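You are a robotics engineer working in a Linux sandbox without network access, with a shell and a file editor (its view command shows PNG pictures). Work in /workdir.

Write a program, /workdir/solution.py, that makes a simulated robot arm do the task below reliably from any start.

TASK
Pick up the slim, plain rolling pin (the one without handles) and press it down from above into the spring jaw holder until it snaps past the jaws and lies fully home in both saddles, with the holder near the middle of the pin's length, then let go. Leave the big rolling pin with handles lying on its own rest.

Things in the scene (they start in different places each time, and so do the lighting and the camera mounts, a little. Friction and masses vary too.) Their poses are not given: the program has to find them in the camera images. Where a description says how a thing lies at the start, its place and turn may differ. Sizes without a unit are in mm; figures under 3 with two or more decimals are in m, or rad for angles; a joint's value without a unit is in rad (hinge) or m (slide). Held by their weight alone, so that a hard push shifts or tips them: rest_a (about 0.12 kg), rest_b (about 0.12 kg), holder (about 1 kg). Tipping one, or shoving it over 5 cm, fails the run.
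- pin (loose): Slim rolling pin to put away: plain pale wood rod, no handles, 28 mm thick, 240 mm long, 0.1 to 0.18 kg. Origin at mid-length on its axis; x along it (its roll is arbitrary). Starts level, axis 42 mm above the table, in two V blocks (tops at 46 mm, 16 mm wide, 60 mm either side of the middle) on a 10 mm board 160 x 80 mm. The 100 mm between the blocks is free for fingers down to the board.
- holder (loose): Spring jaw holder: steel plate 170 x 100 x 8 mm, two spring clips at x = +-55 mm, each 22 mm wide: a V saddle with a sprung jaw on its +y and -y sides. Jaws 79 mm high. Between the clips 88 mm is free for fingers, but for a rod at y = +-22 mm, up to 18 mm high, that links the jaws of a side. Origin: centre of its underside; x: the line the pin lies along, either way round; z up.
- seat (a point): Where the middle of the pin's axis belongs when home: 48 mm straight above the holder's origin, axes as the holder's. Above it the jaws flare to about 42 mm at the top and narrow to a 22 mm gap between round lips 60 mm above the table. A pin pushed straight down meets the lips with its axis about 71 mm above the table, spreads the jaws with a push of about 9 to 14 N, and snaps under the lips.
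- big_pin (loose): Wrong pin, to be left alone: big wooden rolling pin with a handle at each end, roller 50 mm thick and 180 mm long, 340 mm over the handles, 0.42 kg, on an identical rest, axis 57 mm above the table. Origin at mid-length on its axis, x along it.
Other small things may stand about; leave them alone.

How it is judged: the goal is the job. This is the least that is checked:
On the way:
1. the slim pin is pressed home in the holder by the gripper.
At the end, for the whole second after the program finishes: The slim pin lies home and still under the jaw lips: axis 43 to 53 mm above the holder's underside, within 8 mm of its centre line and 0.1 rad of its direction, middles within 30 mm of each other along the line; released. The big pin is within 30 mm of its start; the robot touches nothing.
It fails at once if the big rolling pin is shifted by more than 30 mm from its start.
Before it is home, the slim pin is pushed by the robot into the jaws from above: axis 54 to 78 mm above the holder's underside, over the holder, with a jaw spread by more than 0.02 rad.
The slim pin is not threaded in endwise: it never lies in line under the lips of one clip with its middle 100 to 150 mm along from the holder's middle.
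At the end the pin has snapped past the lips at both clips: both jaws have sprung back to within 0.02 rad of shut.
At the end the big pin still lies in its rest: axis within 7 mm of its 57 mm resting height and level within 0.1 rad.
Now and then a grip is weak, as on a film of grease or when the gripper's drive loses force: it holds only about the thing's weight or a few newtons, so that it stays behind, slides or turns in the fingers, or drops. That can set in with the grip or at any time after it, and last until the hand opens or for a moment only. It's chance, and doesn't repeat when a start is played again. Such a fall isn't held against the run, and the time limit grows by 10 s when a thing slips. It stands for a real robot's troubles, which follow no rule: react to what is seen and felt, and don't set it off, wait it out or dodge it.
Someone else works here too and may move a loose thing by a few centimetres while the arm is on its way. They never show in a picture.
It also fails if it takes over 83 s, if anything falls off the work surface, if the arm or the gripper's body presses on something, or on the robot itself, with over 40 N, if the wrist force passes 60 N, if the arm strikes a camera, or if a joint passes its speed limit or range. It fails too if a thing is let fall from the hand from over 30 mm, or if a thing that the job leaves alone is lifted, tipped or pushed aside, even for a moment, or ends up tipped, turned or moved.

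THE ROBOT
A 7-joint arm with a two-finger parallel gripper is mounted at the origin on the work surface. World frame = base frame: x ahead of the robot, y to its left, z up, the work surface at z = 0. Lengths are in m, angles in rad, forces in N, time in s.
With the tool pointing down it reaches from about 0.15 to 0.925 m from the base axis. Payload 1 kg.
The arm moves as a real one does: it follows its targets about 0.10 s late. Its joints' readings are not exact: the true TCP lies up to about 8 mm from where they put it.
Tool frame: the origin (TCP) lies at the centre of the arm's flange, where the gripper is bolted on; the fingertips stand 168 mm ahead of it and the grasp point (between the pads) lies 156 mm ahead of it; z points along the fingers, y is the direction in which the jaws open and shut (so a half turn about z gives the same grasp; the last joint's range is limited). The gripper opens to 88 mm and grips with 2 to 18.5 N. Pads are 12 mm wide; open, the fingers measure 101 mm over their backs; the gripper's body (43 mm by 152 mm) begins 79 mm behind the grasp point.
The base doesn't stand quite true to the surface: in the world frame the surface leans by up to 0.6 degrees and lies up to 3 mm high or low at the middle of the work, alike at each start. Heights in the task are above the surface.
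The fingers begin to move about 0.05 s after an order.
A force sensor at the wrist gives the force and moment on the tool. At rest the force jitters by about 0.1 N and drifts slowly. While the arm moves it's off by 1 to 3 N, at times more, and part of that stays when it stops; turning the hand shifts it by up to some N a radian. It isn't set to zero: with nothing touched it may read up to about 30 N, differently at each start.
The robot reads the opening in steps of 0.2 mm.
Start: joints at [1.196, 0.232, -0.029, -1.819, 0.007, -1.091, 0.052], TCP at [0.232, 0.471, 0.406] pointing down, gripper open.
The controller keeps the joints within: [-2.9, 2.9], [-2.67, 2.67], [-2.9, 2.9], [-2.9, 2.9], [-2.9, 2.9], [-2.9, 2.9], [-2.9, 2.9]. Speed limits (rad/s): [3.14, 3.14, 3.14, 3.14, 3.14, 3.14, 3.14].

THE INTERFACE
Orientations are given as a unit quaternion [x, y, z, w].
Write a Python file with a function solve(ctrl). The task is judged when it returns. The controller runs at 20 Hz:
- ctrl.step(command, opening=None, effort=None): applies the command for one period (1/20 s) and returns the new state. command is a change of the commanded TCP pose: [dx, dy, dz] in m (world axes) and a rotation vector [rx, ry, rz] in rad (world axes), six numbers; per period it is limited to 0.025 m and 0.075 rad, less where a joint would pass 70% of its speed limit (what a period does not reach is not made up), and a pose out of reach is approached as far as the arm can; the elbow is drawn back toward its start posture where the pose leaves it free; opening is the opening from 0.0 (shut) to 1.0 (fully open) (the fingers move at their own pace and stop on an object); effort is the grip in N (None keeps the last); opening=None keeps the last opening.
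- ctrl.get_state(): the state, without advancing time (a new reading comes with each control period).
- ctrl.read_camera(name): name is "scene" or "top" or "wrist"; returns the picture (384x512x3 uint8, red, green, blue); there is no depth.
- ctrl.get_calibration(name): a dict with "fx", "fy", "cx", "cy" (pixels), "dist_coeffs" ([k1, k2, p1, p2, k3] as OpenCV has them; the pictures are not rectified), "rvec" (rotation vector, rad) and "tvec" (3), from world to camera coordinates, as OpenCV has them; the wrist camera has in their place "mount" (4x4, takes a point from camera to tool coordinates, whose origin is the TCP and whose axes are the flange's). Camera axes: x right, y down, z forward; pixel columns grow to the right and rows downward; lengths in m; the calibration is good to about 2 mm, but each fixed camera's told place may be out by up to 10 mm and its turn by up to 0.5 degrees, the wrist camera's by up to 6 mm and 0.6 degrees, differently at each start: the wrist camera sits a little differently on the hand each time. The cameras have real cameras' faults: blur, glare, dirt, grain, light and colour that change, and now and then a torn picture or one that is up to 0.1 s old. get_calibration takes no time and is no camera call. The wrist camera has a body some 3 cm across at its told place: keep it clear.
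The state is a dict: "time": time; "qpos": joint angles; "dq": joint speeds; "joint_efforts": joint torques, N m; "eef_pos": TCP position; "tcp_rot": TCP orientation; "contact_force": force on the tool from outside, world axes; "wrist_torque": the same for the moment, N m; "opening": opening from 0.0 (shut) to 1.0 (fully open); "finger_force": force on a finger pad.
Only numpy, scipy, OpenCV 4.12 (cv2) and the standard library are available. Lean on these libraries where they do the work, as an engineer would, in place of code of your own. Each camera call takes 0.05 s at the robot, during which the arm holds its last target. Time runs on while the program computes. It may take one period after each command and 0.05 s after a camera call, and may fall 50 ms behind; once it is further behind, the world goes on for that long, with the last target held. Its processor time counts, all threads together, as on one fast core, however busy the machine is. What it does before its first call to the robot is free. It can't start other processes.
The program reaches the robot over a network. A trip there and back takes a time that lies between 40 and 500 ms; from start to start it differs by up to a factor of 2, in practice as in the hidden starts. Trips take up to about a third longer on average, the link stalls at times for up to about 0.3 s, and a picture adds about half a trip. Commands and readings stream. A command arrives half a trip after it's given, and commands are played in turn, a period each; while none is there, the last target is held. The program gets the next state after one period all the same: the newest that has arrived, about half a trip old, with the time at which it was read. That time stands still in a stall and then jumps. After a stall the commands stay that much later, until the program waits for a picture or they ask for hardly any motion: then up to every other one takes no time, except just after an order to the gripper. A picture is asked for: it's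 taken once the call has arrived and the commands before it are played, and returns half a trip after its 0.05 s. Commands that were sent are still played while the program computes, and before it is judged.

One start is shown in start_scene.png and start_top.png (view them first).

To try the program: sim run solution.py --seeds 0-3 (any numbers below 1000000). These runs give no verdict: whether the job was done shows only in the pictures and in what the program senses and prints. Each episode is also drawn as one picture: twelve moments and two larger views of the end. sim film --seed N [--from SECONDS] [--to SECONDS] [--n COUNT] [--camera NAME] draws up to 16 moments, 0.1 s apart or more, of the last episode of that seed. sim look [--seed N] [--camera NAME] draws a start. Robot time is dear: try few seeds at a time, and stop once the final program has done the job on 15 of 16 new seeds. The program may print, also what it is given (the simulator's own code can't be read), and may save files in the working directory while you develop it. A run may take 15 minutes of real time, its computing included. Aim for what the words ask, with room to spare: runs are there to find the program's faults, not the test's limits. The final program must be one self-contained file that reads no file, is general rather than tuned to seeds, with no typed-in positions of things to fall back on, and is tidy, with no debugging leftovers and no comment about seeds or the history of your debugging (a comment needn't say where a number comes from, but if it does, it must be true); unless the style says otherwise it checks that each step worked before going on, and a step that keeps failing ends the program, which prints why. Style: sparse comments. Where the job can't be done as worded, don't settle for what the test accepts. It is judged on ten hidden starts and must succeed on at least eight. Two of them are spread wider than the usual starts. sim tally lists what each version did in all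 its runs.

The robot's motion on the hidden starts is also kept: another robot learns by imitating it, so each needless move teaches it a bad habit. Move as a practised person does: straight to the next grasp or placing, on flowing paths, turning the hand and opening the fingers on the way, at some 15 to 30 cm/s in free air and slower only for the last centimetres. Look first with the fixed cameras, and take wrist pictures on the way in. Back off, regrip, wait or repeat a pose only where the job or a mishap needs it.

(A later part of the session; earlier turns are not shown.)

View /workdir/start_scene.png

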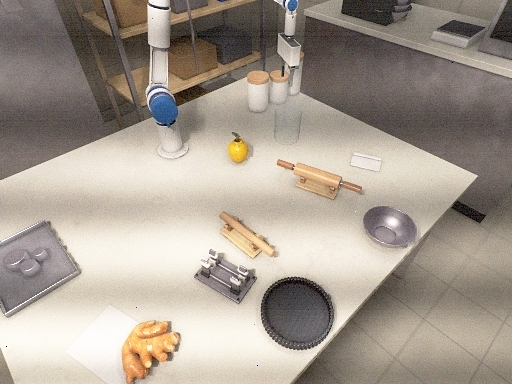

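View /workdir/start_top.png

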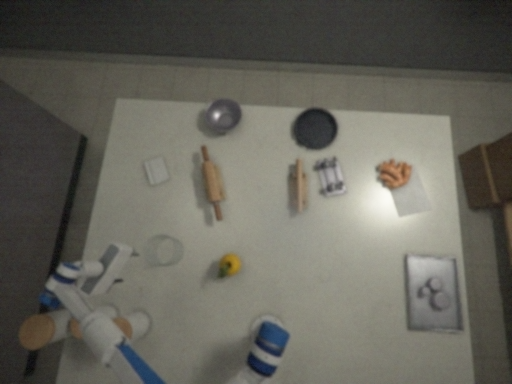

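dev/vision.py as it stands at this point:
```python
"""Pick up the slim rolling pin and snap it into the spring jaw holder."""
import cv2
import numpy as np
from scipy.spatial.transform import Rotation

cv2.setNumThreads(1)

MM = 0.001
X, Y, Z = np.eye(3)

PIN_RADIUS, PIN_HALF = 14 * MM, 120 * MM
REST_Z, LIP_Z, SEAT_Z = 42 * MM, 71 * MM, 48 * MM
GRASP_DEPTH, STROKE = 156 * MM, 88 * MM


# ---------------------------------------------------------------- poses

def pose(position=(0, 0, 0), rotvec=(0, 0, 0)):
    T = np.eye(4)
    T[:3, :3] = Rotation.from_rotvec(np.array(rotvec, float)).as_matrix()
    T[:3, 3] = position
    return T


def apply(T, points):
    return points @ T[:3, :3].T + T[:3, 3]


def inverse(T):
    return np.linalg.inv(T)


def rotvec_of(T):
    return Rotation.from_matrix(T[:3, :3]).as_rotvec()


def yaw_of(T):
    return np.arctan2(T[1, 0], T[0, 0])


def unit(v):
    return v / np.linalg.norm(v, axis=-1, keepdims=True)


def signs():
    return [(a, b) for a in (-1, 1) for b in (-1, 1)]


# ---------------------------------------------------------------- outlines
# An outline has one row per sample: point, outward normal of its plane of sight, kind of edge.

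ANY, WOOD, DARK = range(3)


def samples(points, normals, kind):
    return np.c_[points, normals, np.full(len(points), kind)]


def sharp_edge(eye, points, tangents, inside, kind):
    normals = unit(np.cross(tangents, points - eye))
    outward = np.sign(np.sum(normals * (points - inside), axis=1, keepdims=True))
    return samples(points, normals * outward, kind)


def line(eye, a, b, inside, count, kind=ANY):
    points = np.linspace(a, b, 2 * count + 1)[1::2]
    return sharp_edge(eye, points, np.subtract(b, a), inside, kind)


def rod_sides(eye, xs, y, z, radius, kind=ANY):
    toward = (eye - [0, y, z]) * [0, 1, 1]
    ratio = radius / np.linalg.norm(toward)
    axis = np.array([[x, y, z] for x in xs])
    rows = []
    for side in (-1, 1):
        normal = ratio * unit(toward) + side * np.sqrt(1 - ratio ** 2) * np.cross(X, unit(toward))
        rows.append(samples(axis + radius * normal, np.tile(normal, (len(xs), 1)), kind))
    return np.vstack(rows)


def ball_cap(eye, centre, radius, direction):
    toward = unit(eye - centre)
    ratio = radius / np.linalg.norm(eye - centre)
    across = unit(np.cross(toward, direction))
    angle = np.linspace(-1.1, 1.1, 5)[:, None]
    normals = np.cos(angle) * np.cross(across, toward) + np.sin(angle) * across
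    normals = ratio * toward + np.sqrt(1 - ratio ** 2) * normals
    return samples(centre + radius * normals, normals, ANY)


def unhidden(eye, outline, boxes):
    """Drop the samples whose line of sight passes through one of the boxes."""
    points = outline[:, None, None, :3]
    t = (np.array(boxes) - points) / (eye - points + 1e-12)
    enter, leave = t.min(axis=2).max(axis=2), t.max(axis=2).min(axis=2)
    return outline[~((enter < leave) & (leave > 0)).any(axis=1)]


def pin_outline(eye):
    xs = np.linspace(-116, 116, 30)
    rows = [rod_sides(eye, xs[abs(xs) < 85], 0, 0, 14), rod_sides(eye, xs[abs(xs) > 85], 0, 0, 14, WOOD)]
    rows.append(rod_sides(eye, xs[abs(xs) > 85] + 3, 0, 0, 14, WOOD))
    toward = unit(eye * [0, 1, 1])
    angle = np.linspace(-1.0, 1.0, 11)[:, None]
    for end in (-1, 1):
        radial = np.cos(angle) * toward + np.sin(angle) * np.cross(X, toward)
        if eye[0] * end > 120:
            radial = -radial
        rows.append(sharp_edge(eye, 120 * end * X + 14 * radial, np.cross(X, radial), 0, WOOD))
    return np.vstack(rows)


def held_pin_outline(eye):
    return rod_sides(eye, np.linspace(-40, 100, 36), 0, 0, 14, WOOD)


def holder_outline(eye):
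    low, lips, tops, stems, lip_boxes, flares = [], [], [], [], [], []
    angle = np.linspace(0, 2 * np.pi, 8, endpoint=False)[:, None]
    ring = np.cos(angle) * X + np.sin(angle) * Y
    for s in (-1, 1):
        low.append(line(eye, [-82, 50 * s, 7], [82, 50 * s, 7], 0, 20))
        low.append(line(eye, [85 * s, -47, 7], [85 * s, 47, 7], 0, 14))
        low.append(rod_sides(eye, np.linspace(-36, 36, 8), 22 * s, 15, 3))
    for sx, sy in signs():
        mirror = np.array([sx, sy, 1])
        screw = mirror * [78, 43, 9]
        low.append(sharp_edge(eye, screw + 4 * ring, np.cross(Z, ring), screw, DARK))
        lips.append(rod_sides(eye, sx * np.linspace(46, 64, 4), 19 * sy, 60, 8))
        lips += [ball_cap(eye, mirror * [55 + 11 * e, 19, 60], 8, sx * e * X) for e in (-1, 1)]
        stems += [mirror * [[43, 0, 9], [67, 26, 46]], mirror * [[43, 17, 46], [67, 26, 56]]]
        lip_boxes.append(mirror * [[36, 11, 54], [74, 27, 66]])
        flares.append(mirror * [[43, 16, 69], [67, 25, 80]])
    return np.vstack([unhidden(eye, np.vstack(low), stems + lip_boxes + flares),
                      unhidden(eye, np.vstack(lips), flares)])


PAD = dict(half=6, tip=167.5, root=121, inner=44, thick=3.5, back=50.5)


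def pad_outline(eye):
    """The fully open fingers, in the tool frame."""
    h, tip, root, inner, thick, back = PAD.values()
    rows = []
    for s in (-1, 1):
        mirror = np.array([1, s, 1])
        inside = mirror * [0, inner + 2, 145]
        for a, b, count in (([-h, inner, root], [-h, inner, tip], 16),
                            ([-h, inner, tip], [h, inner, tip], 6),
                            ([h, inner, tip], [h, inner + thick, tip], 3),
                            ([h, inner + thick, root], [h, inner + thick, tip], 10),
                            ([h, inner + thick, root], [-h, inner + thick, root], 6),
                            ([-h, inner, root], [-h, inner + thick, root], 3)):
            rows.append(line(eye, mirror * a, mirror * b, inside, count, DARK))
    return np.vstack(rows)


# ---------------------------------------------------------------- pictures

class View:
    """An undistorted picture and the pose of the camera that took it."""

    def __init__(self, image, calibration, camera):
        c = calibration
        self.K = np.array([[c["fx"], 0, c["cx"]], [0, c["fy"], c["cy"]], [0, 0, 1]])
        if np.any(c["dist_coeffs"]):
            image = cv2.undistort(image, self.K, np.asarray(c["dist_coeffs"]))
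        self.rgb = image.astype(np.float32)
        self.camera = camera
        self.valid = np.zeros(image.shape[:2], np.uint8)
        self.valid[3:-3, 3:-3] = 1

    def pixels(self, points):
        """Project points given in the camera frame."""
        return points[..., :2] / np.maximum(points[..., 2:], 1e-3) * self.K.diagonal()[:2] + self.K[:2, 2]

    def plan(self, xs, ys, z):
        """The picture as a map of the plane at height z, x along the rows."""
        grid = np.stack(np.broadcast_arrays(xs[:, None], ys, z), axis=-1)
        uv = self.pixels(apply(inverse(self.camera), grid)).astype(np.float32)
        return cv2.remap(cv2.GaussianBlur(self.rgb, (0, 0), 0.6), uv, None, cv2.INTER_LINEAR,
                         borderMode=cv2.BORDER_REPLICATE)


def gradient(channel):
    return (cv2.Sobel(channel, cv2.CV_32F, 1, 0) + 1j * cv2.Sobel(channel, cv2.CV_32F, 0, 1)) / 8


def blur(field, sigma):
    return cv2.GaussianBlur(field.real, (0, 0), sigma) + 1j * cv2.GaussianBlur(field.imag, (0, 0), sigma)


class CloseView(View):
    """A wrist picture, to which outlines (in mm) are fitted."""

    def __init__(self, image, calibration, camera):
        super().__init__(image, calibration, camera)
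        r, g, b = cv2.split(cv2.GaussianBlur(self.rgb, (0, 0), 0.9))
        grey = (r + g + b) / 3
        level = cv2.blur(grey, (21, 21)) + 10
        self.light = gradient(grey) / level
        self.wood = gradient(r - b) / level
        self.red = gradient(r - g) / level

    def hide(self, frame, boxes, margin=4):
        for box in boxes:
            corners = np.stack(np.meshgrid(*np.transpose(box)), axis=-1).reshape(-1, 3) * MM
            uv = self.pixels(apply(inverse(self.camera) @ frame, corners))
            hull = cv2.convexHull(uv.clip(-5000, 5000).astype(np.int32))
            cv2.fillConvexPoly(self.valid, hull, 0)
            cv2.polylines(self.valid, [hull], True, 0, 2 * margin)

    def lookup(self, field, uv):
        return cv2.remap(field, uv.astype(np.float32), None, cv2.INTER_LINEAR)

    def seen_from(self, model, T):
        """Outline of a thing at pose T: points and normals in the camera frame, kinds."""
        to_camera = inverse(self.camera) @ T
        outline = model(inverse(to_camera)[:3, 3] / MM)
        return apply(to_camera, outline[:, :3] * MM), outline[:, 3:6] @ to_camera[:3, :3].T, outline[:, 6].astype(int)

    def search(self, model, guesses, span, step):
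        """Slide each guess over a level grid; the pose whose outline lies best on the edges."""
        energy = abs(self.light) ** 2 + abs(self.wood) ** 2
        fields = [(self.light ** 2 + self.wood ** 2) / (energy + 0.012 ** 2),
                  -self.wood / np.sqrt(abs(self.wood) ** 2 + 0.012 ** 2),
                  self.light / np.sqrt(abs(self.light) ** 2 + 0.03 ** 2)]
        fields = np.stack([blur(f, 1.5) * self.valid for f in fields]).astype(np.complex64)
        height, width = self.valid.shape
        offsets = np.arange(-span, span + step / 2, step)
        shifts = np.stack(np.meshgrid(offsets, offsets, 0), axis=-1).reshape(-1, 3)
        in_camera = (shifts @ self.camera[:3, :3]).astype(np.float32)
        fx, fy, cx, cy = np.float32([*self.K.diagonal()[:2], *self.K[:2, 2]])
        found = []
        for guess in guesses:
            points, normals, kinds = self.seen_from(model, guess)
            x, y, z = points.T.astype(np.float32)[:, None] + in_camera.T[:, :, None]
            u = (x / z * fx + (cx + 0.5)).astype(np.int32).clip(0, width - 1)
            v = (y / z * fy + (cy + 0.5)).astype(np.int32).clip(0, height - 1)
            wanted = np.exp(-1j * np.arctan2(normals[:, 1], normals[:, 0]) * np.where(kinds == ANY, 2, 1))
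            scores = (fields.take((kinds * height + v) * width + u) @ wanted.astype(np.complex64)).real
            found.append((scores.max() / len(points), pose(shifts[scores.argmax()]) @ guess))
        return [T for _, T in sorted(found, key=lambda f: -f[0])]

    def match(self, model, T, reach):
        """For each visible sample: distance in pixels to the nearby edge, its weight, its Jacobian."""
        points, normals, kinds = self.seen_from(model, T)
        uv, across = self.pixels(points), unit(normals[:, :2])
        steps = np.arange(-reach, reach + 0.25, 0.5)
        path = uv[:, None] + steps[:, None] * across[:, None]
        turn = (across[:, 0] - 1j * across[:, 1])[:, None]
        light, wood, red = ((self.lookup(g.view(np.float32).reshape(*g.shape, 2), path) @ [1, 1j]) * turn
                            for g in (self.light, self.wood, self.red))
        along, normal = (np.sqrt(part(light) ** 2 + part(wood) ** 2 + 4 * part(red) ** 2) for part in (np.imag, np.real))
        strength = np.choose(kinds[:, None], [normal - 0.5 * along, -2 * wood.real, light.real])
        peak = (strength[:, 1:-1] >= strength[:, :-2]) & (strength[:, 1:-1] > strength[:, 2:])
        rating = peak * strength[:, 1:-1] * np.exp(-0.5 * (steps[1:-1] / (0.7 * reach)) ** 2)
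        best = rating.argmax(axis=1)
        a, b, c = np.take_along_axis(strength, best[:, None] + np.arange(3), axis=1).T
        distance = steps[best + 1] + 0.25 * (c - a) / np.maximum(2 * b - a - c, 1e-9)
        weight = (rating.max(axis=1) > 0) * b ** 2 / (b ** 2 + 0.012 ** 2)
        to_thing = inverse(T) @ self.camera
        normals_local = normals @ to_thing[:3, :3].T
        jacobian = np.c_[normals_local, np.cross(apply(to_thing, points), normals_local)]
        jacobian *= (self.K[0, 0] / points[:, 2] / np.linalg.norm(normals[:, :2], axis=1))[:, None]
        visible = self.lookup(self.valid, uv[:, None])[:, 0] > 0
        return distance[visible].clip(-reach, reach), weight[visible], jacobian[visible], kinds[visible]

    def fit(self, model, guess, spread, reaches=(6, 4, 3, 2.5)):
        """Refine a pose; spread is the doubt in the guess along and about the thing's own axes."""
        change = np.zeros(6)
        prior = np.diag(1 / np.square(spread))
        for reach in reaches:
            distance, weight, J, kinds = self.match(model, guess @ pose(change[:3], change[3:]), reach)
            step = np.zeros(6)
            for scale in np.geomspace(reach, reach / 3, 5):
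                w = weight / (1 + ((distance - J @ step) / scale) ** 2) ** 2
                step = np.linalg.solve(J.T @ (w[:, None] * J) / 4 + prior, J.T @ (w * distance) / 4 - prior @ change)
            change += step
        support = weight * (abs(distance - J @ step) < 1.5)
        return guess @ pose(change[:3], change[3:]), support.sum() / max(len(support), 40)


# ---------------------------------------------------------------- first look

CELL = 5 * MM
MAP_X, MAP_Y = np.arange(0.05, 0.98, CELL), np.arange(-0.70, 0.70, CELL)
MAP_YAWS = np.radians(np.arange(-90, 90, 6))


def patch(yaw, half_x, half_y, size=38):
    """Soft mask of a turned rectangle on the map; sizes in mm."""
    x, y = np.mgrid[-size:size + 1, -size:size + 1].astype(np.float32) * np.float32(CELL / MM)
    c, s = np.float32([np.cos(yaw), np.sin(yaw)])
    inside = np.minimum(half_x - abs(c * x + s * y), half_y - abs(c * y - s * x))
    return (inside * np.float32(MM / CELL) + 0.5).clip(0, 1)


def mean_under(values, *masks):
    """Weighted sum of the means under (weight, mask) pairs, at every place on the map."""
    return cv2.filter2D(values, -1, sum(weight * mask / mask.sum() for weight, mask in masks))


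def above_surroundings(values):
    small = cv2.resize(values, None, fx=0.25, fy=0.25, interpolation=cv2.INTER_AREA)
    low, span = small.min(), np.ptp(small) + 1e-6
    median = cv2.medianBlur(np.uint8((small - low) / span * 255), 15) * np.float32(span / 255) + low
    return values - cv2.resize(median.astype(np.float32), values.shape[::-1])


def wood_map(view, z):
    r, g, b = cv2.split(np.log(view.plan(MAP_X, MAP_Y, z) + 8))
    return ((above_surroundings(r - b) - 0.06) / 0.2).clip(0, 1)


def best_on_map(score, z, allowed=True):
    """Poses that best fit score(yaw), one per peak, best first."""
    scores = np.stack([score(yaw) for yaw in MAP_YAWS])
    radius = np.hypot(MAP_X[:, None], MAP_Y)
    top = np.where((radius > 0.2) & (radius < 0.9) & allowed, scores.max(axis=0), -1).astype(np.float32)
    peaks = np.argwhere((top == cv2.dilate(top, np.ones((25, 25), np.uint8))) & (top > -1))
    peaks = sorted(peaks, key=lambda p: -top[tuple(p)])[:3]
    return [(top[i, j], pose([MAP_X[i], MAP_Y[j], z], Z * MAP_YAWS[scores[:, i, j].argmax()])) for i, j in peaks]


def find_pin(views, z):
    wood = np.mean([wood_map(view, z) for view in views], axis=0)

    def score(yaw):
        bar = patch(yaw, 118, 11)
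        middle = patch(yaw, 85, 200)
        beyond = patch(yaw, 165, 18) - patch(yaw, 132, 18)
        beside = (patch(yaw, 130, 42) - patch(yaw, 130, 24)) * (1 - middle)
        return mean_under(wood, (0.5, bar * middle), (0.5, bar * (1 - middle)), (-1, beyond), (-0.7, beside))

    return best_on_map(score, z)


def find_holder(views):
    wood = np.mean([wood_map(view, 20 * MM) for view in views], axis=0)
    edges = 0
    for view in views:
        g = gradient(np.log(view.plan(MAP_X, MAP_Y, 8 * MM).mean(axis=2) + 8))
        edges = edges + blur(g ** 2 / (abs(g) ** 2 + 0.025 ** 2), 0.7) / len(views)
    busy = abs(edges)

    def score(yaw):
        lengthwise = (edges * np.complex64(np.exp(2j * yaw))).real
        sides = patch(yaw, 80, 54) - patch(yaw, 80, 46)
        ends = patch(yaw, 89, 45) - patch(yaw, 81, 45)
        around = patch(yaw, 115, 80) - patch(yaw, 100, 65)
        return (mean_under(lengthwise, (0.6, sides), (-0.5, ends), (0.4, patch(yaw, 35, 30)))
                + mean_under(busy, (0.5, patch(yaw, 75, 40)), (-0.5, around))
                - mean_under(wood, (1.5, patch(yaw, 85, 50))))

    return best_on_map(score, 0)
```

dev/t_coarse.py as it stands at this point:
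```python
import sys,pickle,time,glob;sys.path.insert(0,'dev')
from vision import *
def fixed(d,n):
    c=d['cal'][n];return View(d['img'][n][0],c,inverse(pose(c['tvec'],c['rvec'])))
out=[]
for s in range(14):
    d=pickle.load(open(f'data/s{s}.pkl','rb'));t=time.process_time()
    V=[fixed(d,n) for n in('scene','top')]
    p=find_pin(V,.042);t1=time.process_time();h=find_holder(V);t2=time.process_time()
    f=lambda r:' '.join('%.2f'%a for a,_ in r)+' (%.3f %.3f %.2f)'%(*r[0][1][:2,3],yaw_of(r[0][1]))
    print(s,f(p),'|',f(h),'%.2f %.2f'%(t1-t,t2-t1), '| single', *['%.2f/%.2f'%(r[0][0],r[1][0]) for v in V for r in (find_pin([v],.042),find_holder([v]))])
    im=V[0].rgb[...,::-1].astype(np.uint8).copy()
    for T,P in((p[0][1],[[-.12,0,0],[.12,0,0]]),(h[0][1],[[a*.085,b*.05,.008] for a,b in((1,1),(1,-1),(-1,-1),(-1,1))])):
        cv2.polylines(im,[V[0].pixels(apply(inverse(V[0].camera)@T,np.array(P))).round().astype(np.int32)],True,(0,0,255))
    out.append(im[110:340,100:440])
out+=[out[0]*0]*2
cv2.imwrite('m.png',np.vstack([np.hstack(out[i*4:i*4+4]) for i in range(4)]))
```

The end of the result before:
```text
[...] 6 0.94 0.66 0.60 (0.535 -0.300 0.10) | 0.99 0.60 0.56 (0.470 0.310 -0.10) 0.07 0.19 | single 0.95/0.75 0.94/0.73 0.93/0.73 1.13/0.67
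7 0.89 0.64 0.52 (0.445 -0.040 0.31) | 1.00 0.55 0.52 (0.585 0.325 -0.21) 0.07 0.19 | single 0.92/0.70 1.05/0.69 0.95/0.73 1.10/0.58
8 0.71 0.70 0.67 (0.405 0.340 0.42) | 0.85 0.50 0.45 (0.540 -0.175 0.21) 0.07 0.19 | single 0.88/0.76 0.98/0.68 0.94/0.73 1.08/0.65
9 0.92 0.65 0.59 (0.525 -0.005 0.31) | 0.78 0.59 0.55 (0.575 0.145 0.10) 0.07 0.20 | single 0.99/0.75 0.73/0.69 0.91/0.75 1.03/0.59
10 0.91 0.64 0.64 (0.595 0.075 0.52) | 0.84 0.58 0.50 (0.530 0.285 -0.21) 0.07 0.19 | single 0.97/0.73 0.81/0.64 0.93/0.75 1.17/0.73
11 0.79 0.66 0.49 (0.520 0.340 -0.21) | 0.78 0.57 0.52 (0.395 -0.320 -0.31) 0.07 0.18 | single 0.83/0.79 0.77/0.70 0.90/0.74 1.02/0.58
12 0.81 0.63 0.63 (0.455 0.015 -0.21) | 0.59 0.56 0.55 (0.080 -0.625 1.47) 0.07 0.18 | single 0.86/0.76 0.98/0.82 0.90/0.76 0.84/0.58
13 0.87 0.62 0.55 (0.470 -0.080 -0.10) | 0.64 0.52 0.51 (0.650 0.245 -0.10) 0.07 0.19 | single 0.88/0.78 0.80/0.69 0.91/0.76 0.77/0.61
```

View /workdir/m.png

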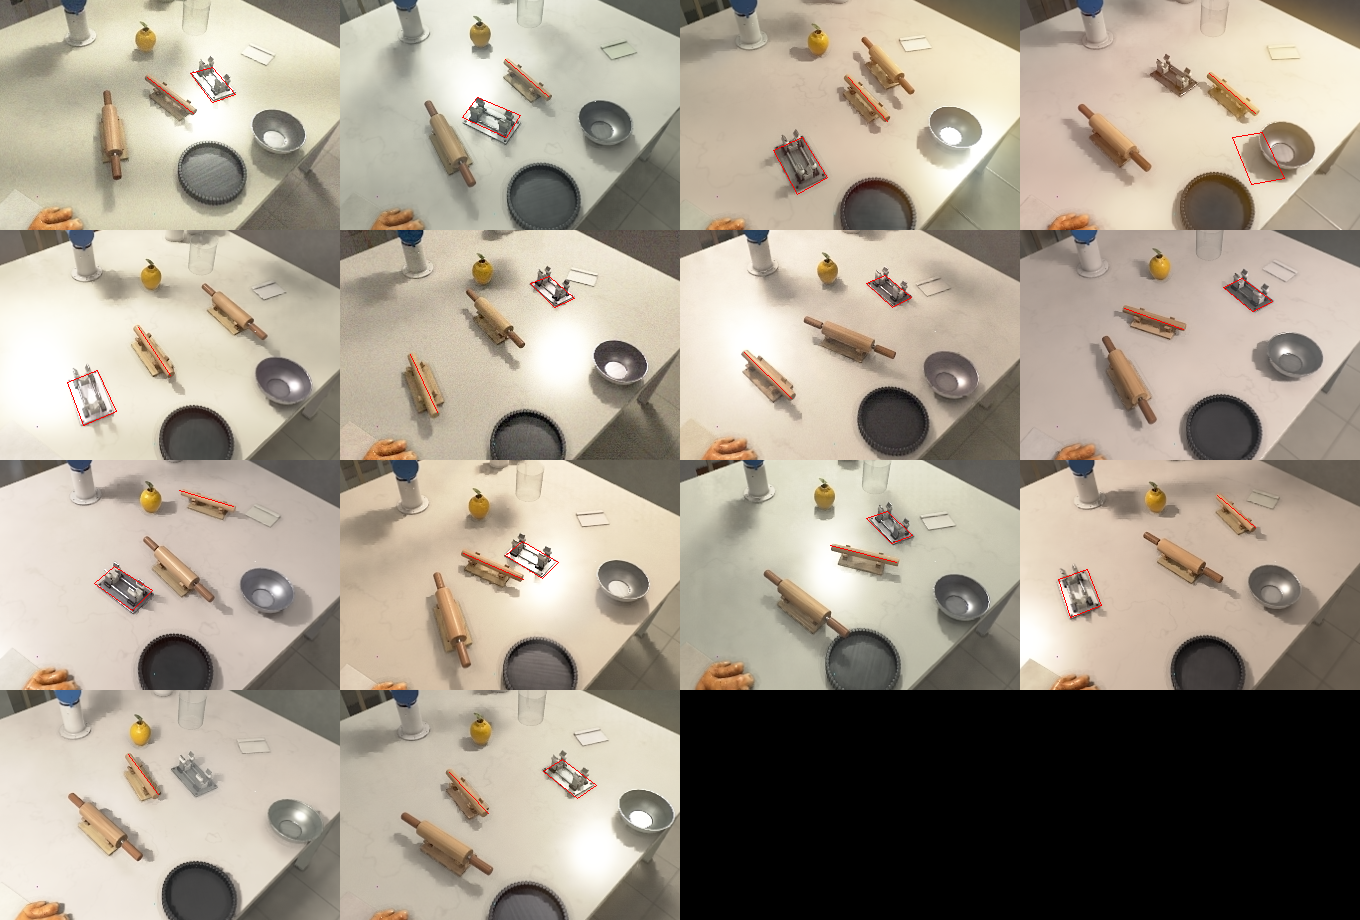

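```bash
cd /workdir; python3 - <<'E'
s=open('dev/vision.py').read()
s=s[:s.index('# ---------------------------------------------------------------- first look')]
s+='''# ---------------------------------------------------------------- fixed cameras

CELL = 5 * MM
MAP_X, MAP_Y = np.arange(0.05, 0.98, CELL), np.arange(-0.70, 0.70, CELL)
MAP_YAWS = np.radians(np.arange(-90, 90, 6))


class Probe:
    """Means of a map over boxes (mm) that are fixed to a thing turned by yaw, for every place of the thing."""

    def __init__(self, values, yaw):
        self.shape = values.shape[::-1]
        self.size = int(np.hypot(*self.shape)) + 1
        self.turn = cv2.getRotationMatrix2D(np.divide(self.shape, 2), -np.degrees(yaw), 1)
        self.turn[:, 2] += (self.size - np.array(self.shape)) / 2
        self.values = cv2.warpAffine(values, self.turn, (self.size, self.size))

    def __call__(self, length, width, places):
        box = [2 * round((side * MM / CELL - 1) / 2) + 1 for side in (width, length)]
        means = cv2.blur(self.values, box)
        return np.stack([cv2.warpAffine(means, self.turn + np.array([[0, 0, y], [0, 0, x]]) * MM / CELL, self.shape,
                                        flags=cv2.WARP_INVERSE_MAP | cv2.INTER_NEAREST) for x, y in places])


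def mirrored(x, y):
    return sorted({(x * a, y * b) for a, b in signs()})


def wood_map(view, z):
    r, _, b = cv2.split(np.log(view.plan(MAP_X, MAP_Y, z) + 8))
    coarse = np.uint8((cv2.resize(r - b, None, fx=0.25, fy=0.25, interpolation=cv2.INTER_AREA) * 200 + 100).clip(0, 255))
    table = (cv2.resize(cv2.medianBlur(coarse, 15).astype(np.float32), r.shape[::-1]) - 100) / 200
    return ((r - b - table - 0.06) / 0.18).clip(0, 1)


def slim_pin_scores(wood):
    for yaw in MAP_YAWS:
        at = Probe(wood, yaw)
        yield (at(55, 15, mirrored(90, 0) + mirrored(30, 0)).min(axis=0)
               - at(35, 25, mirrored(150, 0)).max(axis=0)
               - at(25, 15, mirrored(110, 35)).mean(axis=0))


def big_pin_scores(wood):
    for yaw in MAP_YAWS:
        at = Probe(wood, yaw)
        yield (np.minimum(at(55, 15, mirrored(135, 0)).min(axis=0), at(75, 35, mirrored(40, 0)).min(axis=0))
               - at(55, 15, mirrored(135, 35)).mean(axis=0))


def holder_scores(view):
    g = gradient(np.log(view.plan(MAP_X, MAP_Y, 8 * MM).mean(axis=2) + 8))
    edges = g ** 2 / (abs(g) ** 2 + 0.025 ** 2)
    for yaw in MAP_YAWS:
        lengthwise = Probe((edges * np.complex64(np.exp(2j * yaw))).real.copy(), yaw)
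        busy = Probe(abs(edges), yaw)
        yield (0.5 * lengthwise(155, 5, mirrored(0, 50)).min(axis=0)
               - 0.5 * lengthwise(5, 85, mirrored(85, 0)).max(axis=0)
               + 0.5 * lengthwise(65, 65, [(0, 0)])[0]
               + busy(45, 35, mirrored(50, 20)).min(axis=0)
               - 0.5 * busy(155, 15, mirrored(0, 75)).min(axis=0)
               - 0.5 * busy(15, 85, mirrored(110, 0)).min(axis=0))


def best_on_map(per_camera, z, penalty=0):
    """The pose on which the cameras agree best, allowing for their calibration errors, and its score."""
    slack = np.ones((5, 5), np.uint8)
    scores = np.array([list(maps) for maps in per_camera])
    loose = np.mean([[cv2.dilate(m, slack) for m in maps] for maps in scores], axis=0)
    total = 0.8 * loose + 0.2 * scores.mean(axis=0) - penalty
    radius = np.hypot(MAP_X[:, None], MAP_Y)
    total[:, (radius < 0.2) | (radius > 0.9)] = -1
    k, i, j = np.unravel_index(total.argmax(), total.shape)
    global LAST; LAST = total.max(0)
    return pose([MAP_X[i], MAP_Y[j], z], Z * MAP_YAWS[k]), total[k, i, j]


def footprint(T, length, width):
    x, y, _ = apply(inverse(T), np.stack(np.broadcast_arrays(MAP_X[:, None], MAP_Y, T[2, 3]), axis=-1)).transpose(2, 0, 1)
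    return (abs(x) < length * MM / 2) & (abs(y) < width * MM / 2)


def find_big_pin(views):
    return best_on_map([big_pin_scores(wood_map(view, 57 * MM)) for view in views], 57 * MM)


def find_pin(views, z, big_pin):
    return best_on_map([slim_pin_scores(wood_map(view, z)) for view in views], z, footprint(big_pin, 300, 70))


def find_holder(views):
    wood = np.min([cv2.blur(wood_map(view, 20 * MM), (15, 15)) for view in views], axis=0)
    return best_on_map([holder_scores(view) for view in views], 0, 1.5 * wood)
'''
open('dev/vision.py','w').write(s)
E
cat > dev/t_coarse.py <<'E'
import sys,pickle,time,glob;sys.path.insert(0,'dev')
from vision import *
import vision
def fixed(d,n):
    c=d['cal'][n];return View(d['img'][n][0],c,inverse(pose(c['tvec'],c['rvec'])))
def f(r):
    T,sc=r;m=vision.LAST*~footprint(T,200,160);i,j=np.unravel_index(m.argmax(),m.shape)
    return '%.2f/%.2f (%.3f %.3f %.2f | %.2f %.2f)'%(sc,m.max(),*T[:2,3],yaw_of(T),MAP_X[i],MAP_Y[j])
out=[]
for s in range(14):
    d=pickle.load(open(f'data/s{s}.pkl','rb'));t=time.process_time()
    V=[fixed(d,n) for n in('scene','top')]
    b=find_big_pin(V);a=f(b);p=find_pin(V,.042,b[0]);a+=' || '+f(p);t1=time.process_time();h=find_holder(V);t2=time.process_time()
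    print(s,a,'||',f(h),'%.2f %.2f'%(t1-t,t2-t1))
    im=V[0].rgb[...,::-1].astype(np.uint8).copy()
    for T,P in((b[0],[[-.17,0,0],[.17,0,0]]),(p[0],[[-.12,0,0],[.12,0,0]]),(h[0],[[a*.085,b*.05,.008] for a,b in((1,1),(1,-1),(-1,-1),(-1,1))])):
        cv2.polylines(im,[V[0].pixels(apply(inverse(V[0].camera)@T,np.array(P))).round().astype(np.int32)],True,(0,0,255))
    out.append(im[110:340,100:440])
out+=[out[0]*0]*2
cv2.imwrite('m.png',np.vstack([np.hstack(out[i*4:i*4+4]) for i in range(4)]))
E
python3 dev/t_coarse.py
```

View /workdir/m.png

```text
0 0.99/0.18 (0.555 -0.230 -0.52 | 0.54 0.03) || 0.81/0.33 (0.540 0.030 0.00 | 0.22 0.20) || 1.09/1.04 (0.885 -0.160 0.42 | 0.80 -0.01) 0.33 0.17
1 0.87/0.11 (0.585 -0.245 -0.21 | 0.56 0.12) || 0.96/0.25 (0.555 0.125 -0.10 | 0.25 0.18) || 1.32/1.01 (0.585 -0.075 0.21 | 0.84 0.21) 0.20 0.17
2 0.95/0.22 (0.540 0.270 -0.31 | 0.59 0.10) || 0.93/0.48 (0.595 0.100 -0.21 | 0.56 0.23) || 1.47/1.02 (0.630 -0.225 -0.21 | 0.88 -0.09) 0.19 0.17
3 0.92/0.23 (0.520 -0.270 0.10 | 0.61 0.12) || 0.91/0.46 (0.635 0.155 -0.10 | 0.85 -0.16) || 1.24/1.00 (0.405 0.070 0.10 | 0.86 0.03) 0.20 0.17
4 0.98/0.25 (0.600 0.275 -0.10 | 0.56 -0.08) || 0.92/0.43 (0.560 -0.075 -0.10 | 0.64 0.24) || 1.35/0.82 (0.560 -0.320 -0.21 | 0.88 -0.08) 0.20 0.17
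5 0.95/0.25 (0.490 0.020 -0.10 | 0.27 0.13) || 0.94/0.38 (0.550 -0.325 -0.31 | 0.24 0.17) || 1.22/0.98 (0.505 0.320 -0.21 | 0.83 -0.15) 0.20 0.17
6 0.97/0.21 (0.590 -0.015 0.42 | 0.54 -0.30) || 0.98/0.53 (0.535 -0.300 0.10 | 0.52 -0.00) || 1.53/0.95 (0.465 0.310 0.00 | 0.80 -0.09) 0.19 0.17
7 0.89/0.21 (0.580 -0.260 -0.21 | 0.45 -0.04) || 0.96/0.33 (0.440 -0.040 0.42 | 0.23 0.19) || 1.52/0.94 (0.585 0.325 -0.21 | 0.88 -0.09) 0.20 0.17
8 0.94/0.10 (0.605 -0.010 0.00 | 0.40 0.29) || 0.87/0.37 (0.410 0.345 0.42 | 0.56 0.03) || 1.52/0.94 (0.540 -0.170 0.21 | 0.88 -0.15) 0.19 0.17
9 0.93/0.18 (0.610 -0.240 -0.42 | 0.53 -0.01) || 0.97/0.35 (0.525 -0.005 0.31 | 0.23 0.19) || 1.26/1.01 (0.580 0.145 0.10 | 0.83 -0.10) 0.21 0.17
10 0.89/0.15 (0.640 -0.210 0.10 | 0.60 0.07) || 0.97/0.36 (0.595 0.075 0.52 | 0.24 0.19) || 1.32/0.99 (0.525 0.280 -0.21 | 0.86 -0.12) 0.19 0.17
11 0.74/0.19 (0.555 0.010 0.10 | 0.52 0.33) || 0.82/0.34 (0.520 0.340 -0.21 | 0.23 0.17) || 1.25/0.95 (0.410 -0.325 -0.31 | 0.79 -0.19) 0.19 0.17
12 0.91/0.17 (0.555 -0.220 0.10 | 0.30 0.11) || 0.85/0.32 (0.450 0.015 -0.21 | 0.25 0.18) || 1.21/0.98 (0.565 0.165 -0.21 | 0.88 -0.06) 0.20 0.17
13 0.98/0.19 (0.590 -0.255 0.21 | 0.47 -0.09) || 0.88/0.39 (0.470 -0.080 -0.10 | 0.24 0.18) || 1.28/0.97 (0.655 0.240 -0.21 | 0.87 -0.16) 0.20 0.18
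```

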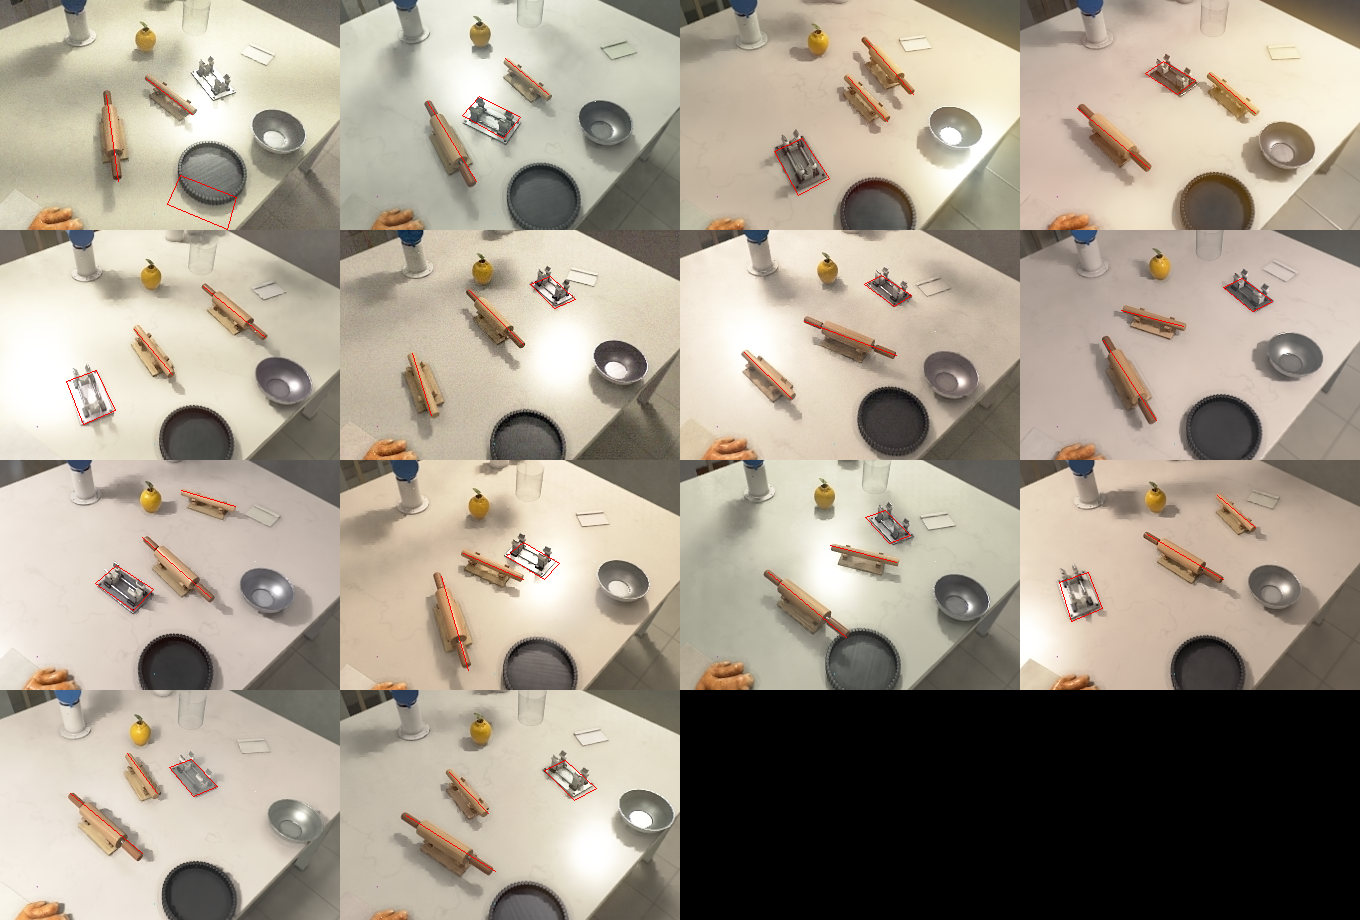

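```bash
cd /workdir; cat > dev/t_feat.py <<'E'
import sys,pickle,time,glob;sys.path.insert(0,'dev')
from vision import *
def fixed(d,n):
    c=d['cal'][n];return View(d['img'][n][0],c,inverse(pose(c['tvec'],c['rvec'])))
rows=[]
for s in (0,3,5,12):
    d=pickle.load(open(f'data/s{s}.pkl','rb'));row=[]
    for n in ('scene','top'):
        v=fixed(d,n)
        L=np.log(v.plan(MAP_X,MAP_Y,.008).mean(2)+8)
        g=gradient(L);e=abs(g)**2/(abs(g)**2+.025**2)
        k=cv2.getStructuringElement(cv2.MORPH_ELLIPSE,(7,7))
        det=cv2.morphologyEx(L,cv2.MORPH_CLOSE,k)-cv2.morphologyEx(L,cv2.MORPH_OPEN,k)
        row+=[e[::-1,::-1]*255,(det*500).clip(0,255)[::-1,::-1]]
    rows.append(np.hstack(row))
cv2.imwrite('m.png',cv2.resize(np.vstack(rows),None,fx=1.5,fy=1.5).astype(np.uint8))
E
python3 dev/t_feat.py
```

View /workdir/m.png

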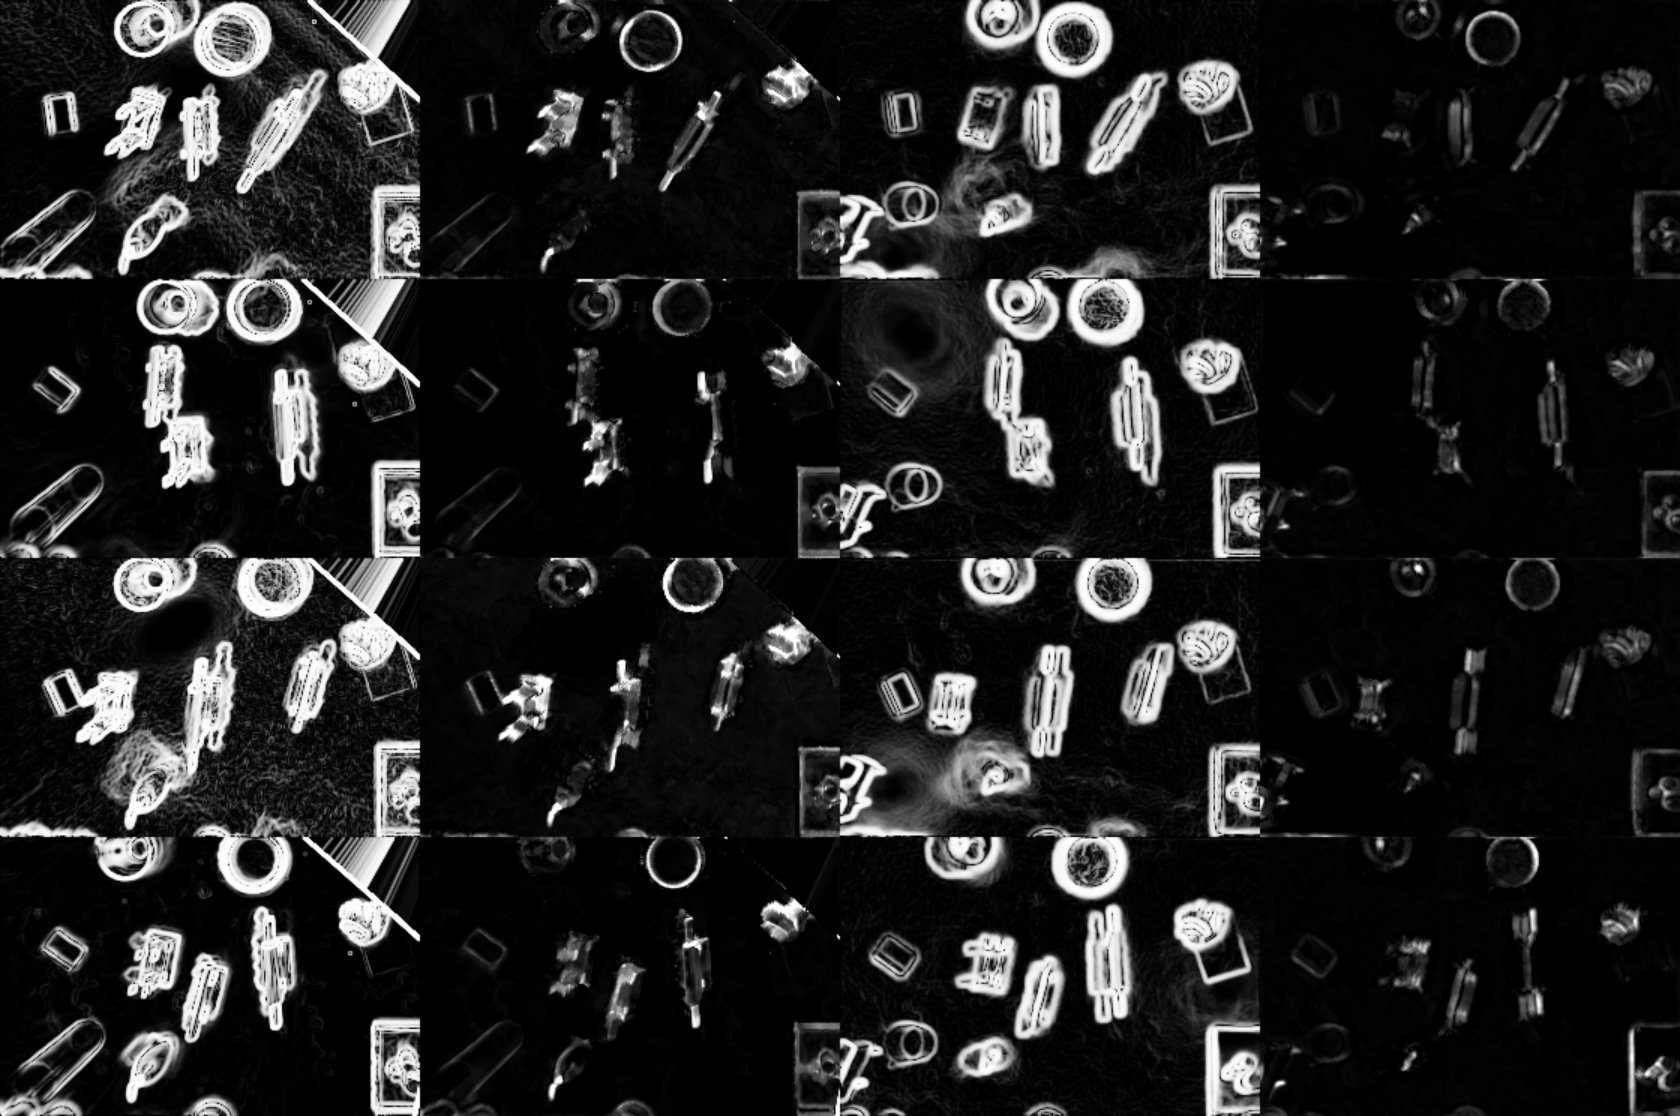

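```bash
cd /workdir; python3 - <<'E'
s=open('dev/vision.py').read()
a=s.index('def wood_map');b=s.index('def slim_pin_scores')
s=s[:a]+'''def table_level(values):
    """What a map would show without the things on the table."""
    coarse = cv2.resize(values, None, fx=0.25, fy=0.25, interpolation=cv2.INTER_AREA)
    return cv2.resize(median_filter(coarse, 15), values.shape[::-1])


def wood_map(view, z):
    r, _, b = cv2.split(np.log(view.plan(MAP_X, MAP_Y, z) + 8))
    return ((r - b - table_level(r - b) - 0.06) / 0.18).clip(0, 1)


'''+s[b:]
a=s.index('def holder_scores');b=s.index('def best_on_map')
s=s[:a]+'''def holder_scores(view):
    """A plate-sized rectangle of edges, full of fine detail, with bare table around it."""
    grey = view.plan(MAP_X, MAP_Y, 8 * MM).mean(axis=2)
    grey /= table_level(grey) + 8
    slope = gradient(grey)
    edges = slope ** 2 / (abs(slope) ** 2 + 0.025 ** 2)
    disc = cv2.getStructuringElement(cv2.MORPH_ELLIPSE, (7, 7))
    closed = cv2.morphologyEx(grey, cv2.MORPH_CLOSE, disc)
    detail = np.tanh((closed - cv2.morphologyEx(grey, cv2.MORPH_OPEN, disc)) / 0.08)
    bulk = ((0.8 - closed) / 0.3).clip(0, 1)
    for yaw in MAP_YAWS:
        lengthwise = Probe((edges * np.complex64(np.exp(2j * yaw))).real.copy(), yaw)
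        yield (0.5 * lengthwise(155, 5, mirrored(0, 50)).min(axis=0)
               - 0.5 * lengthwise(5, 85, mirrored(85, 0)).max(axis=0)
               + 0.5 * lengthwise(65, 65, [(0, 0)])[0]
               + Probe(detail, yaw)(35, 25, mirrored(45, 15) + [(0, 0)]).min(axis=0)
               - Probe(bulk, yaw)(115, 25, mirrored(0, 80)).max(axis=0))


'''+s[b:]
s=s.replace("import numpy as np\n","import numpy as np\nfrom scipy.ndimage import median_filter\n")
open('dev/vision.py','w').write(s)
E
python3 dev/t_coarse.py
```

```text
0 0.99/0.17 (0.555 -0.230 -0.52 | 0.54 0.03) || 0.81/0.33 (0.540 0.030 0.00 | 0.22 0.20) || 0.94/0.67 (0.585 0.220 -0.31 | 0.20 -0.62) 0.37 0.20
1 0.86/0.11 (0.585 -0.245 -0.21 | 0.56 0.12) || 0.96/0.25 (0.555 0.125 -0.10 | 0.25 0.18) || 1.43/0.71 (0.585 -0.075 0.21 | 0.07 -0.62) 0.22 0.20
2 0.95/0.22 (0.540 0.270 -0.31 | 0.59 0.10) || 0.93/0.49 (0.595 0.100 -0.21 | 0.56 0.23) || 1.39/0.66 (0.630 -0.225 -0.21 | 0.19 -0.62) 0.22 0.20
3 0.92/0.22 (0.520 -0.270 0.10 | 0.61 0.12) || 0.91/0.44 (0.635 0.155 -0.10 | 0.85 -0.16) || 1.18/0.66 (0.405 0.070 0.10 | 0.33 -0.63) 0.21 0.20
4 0.98/0.24 (0.600 0.275 -0.10 | 0.56 -0.08) || 0.92/0.42 (0.560 -0.075 -0.10 | 0.64 0.24) || 1.53/0.60 (0.560 -0.320 -0.21 | 0.17 -0.64) 0.22 0.20
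5 0.95/0.25 (0.490 0.020 -0.10 | 0.27 0.13) || 0.94/0.38 (0.550 -0.325 -0.31 | 0.23 0.18) || 1.23/0.61 (0.500 0.320 -0.21 | 0.23 -0.58) 0.21 0.19
6 0.97/0.21 (0.590 -0.015 0.42 | 0.54 -0.30) || 0.98/0.52 (0.535 -0.300 0.10 | 0.52 -0.00) || 1.40/0.70 (0.470 0.315 -0.10 | 0.07 -0.62) 0.22 0.20
7 0.89/0.21 (0.580 -0.260 -0.21 | 0.45 -0.04) || 0.96/0.33 (0.440 -0.040 0.42 | 0.23 0.19) || 1.38/0.66 (0.585 0.325 -0.21 | 0.32 -0.63) 0.23 0.22
8 0.93/0.10 (0.605 -0.010 0.00 | 0.40 0.29) || 0.86/0.37 (0.410 0.345 0.42 | 0.56 0.03) || 1.38/0.55 (0.550 -0.170 0.21 | 0.22 -0.65) 0.25 0.22
9 0.93/0.18 (0.610 -0.240 -0.42 | 0.53 -0.01) || 0.96/0.35 (0.525 -0.005 0.31 | 0.23 0.19) || 1.32/0.65 (0.580 0.145 0.10 | 0.20 -0.60) 0.23 0.21
10 0.89/0.15 (0.640 -0.210 0.10 | 0.60 0.07) || 0.97/0.35 (0.595 0.075 0.52 | 0.24 0.19) || 1.30/0.67 (0.530 0.285 -0.21 | 0.33 -0.63) 0.23 0.21
11 0.74/0.18 (0.560 0.010 0.10 | 0.52 0.33) || 0.82/0.34 (0.520 0.340 -0.21 | 0.23 0.17) || 1.25/0.51 (0.390 -0.320 -0.31 | 0.21 -0.65) 0.22 0.21
12 0.90/0.17 (0.555 -0.220 0.10 | 0.30 0.11) || 0.85/0.32 (0.450 0.015 -0.21 | 0.25 0.18) || 0.95/0.68 (0.560 0.180 -0.21 | 0.19 -0.61) 0.23 0.21
13 0.98/0.19 (0.590 -0.255 0.21 | 0.47 -0.09) || 0.88/0.39 (0.470 -0.080 -0.10 | 0.24 0.18) || 1.26/0.65 (0.650 0.245 -0.10 | 0.20 -0.63) 0.23 0.21
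```

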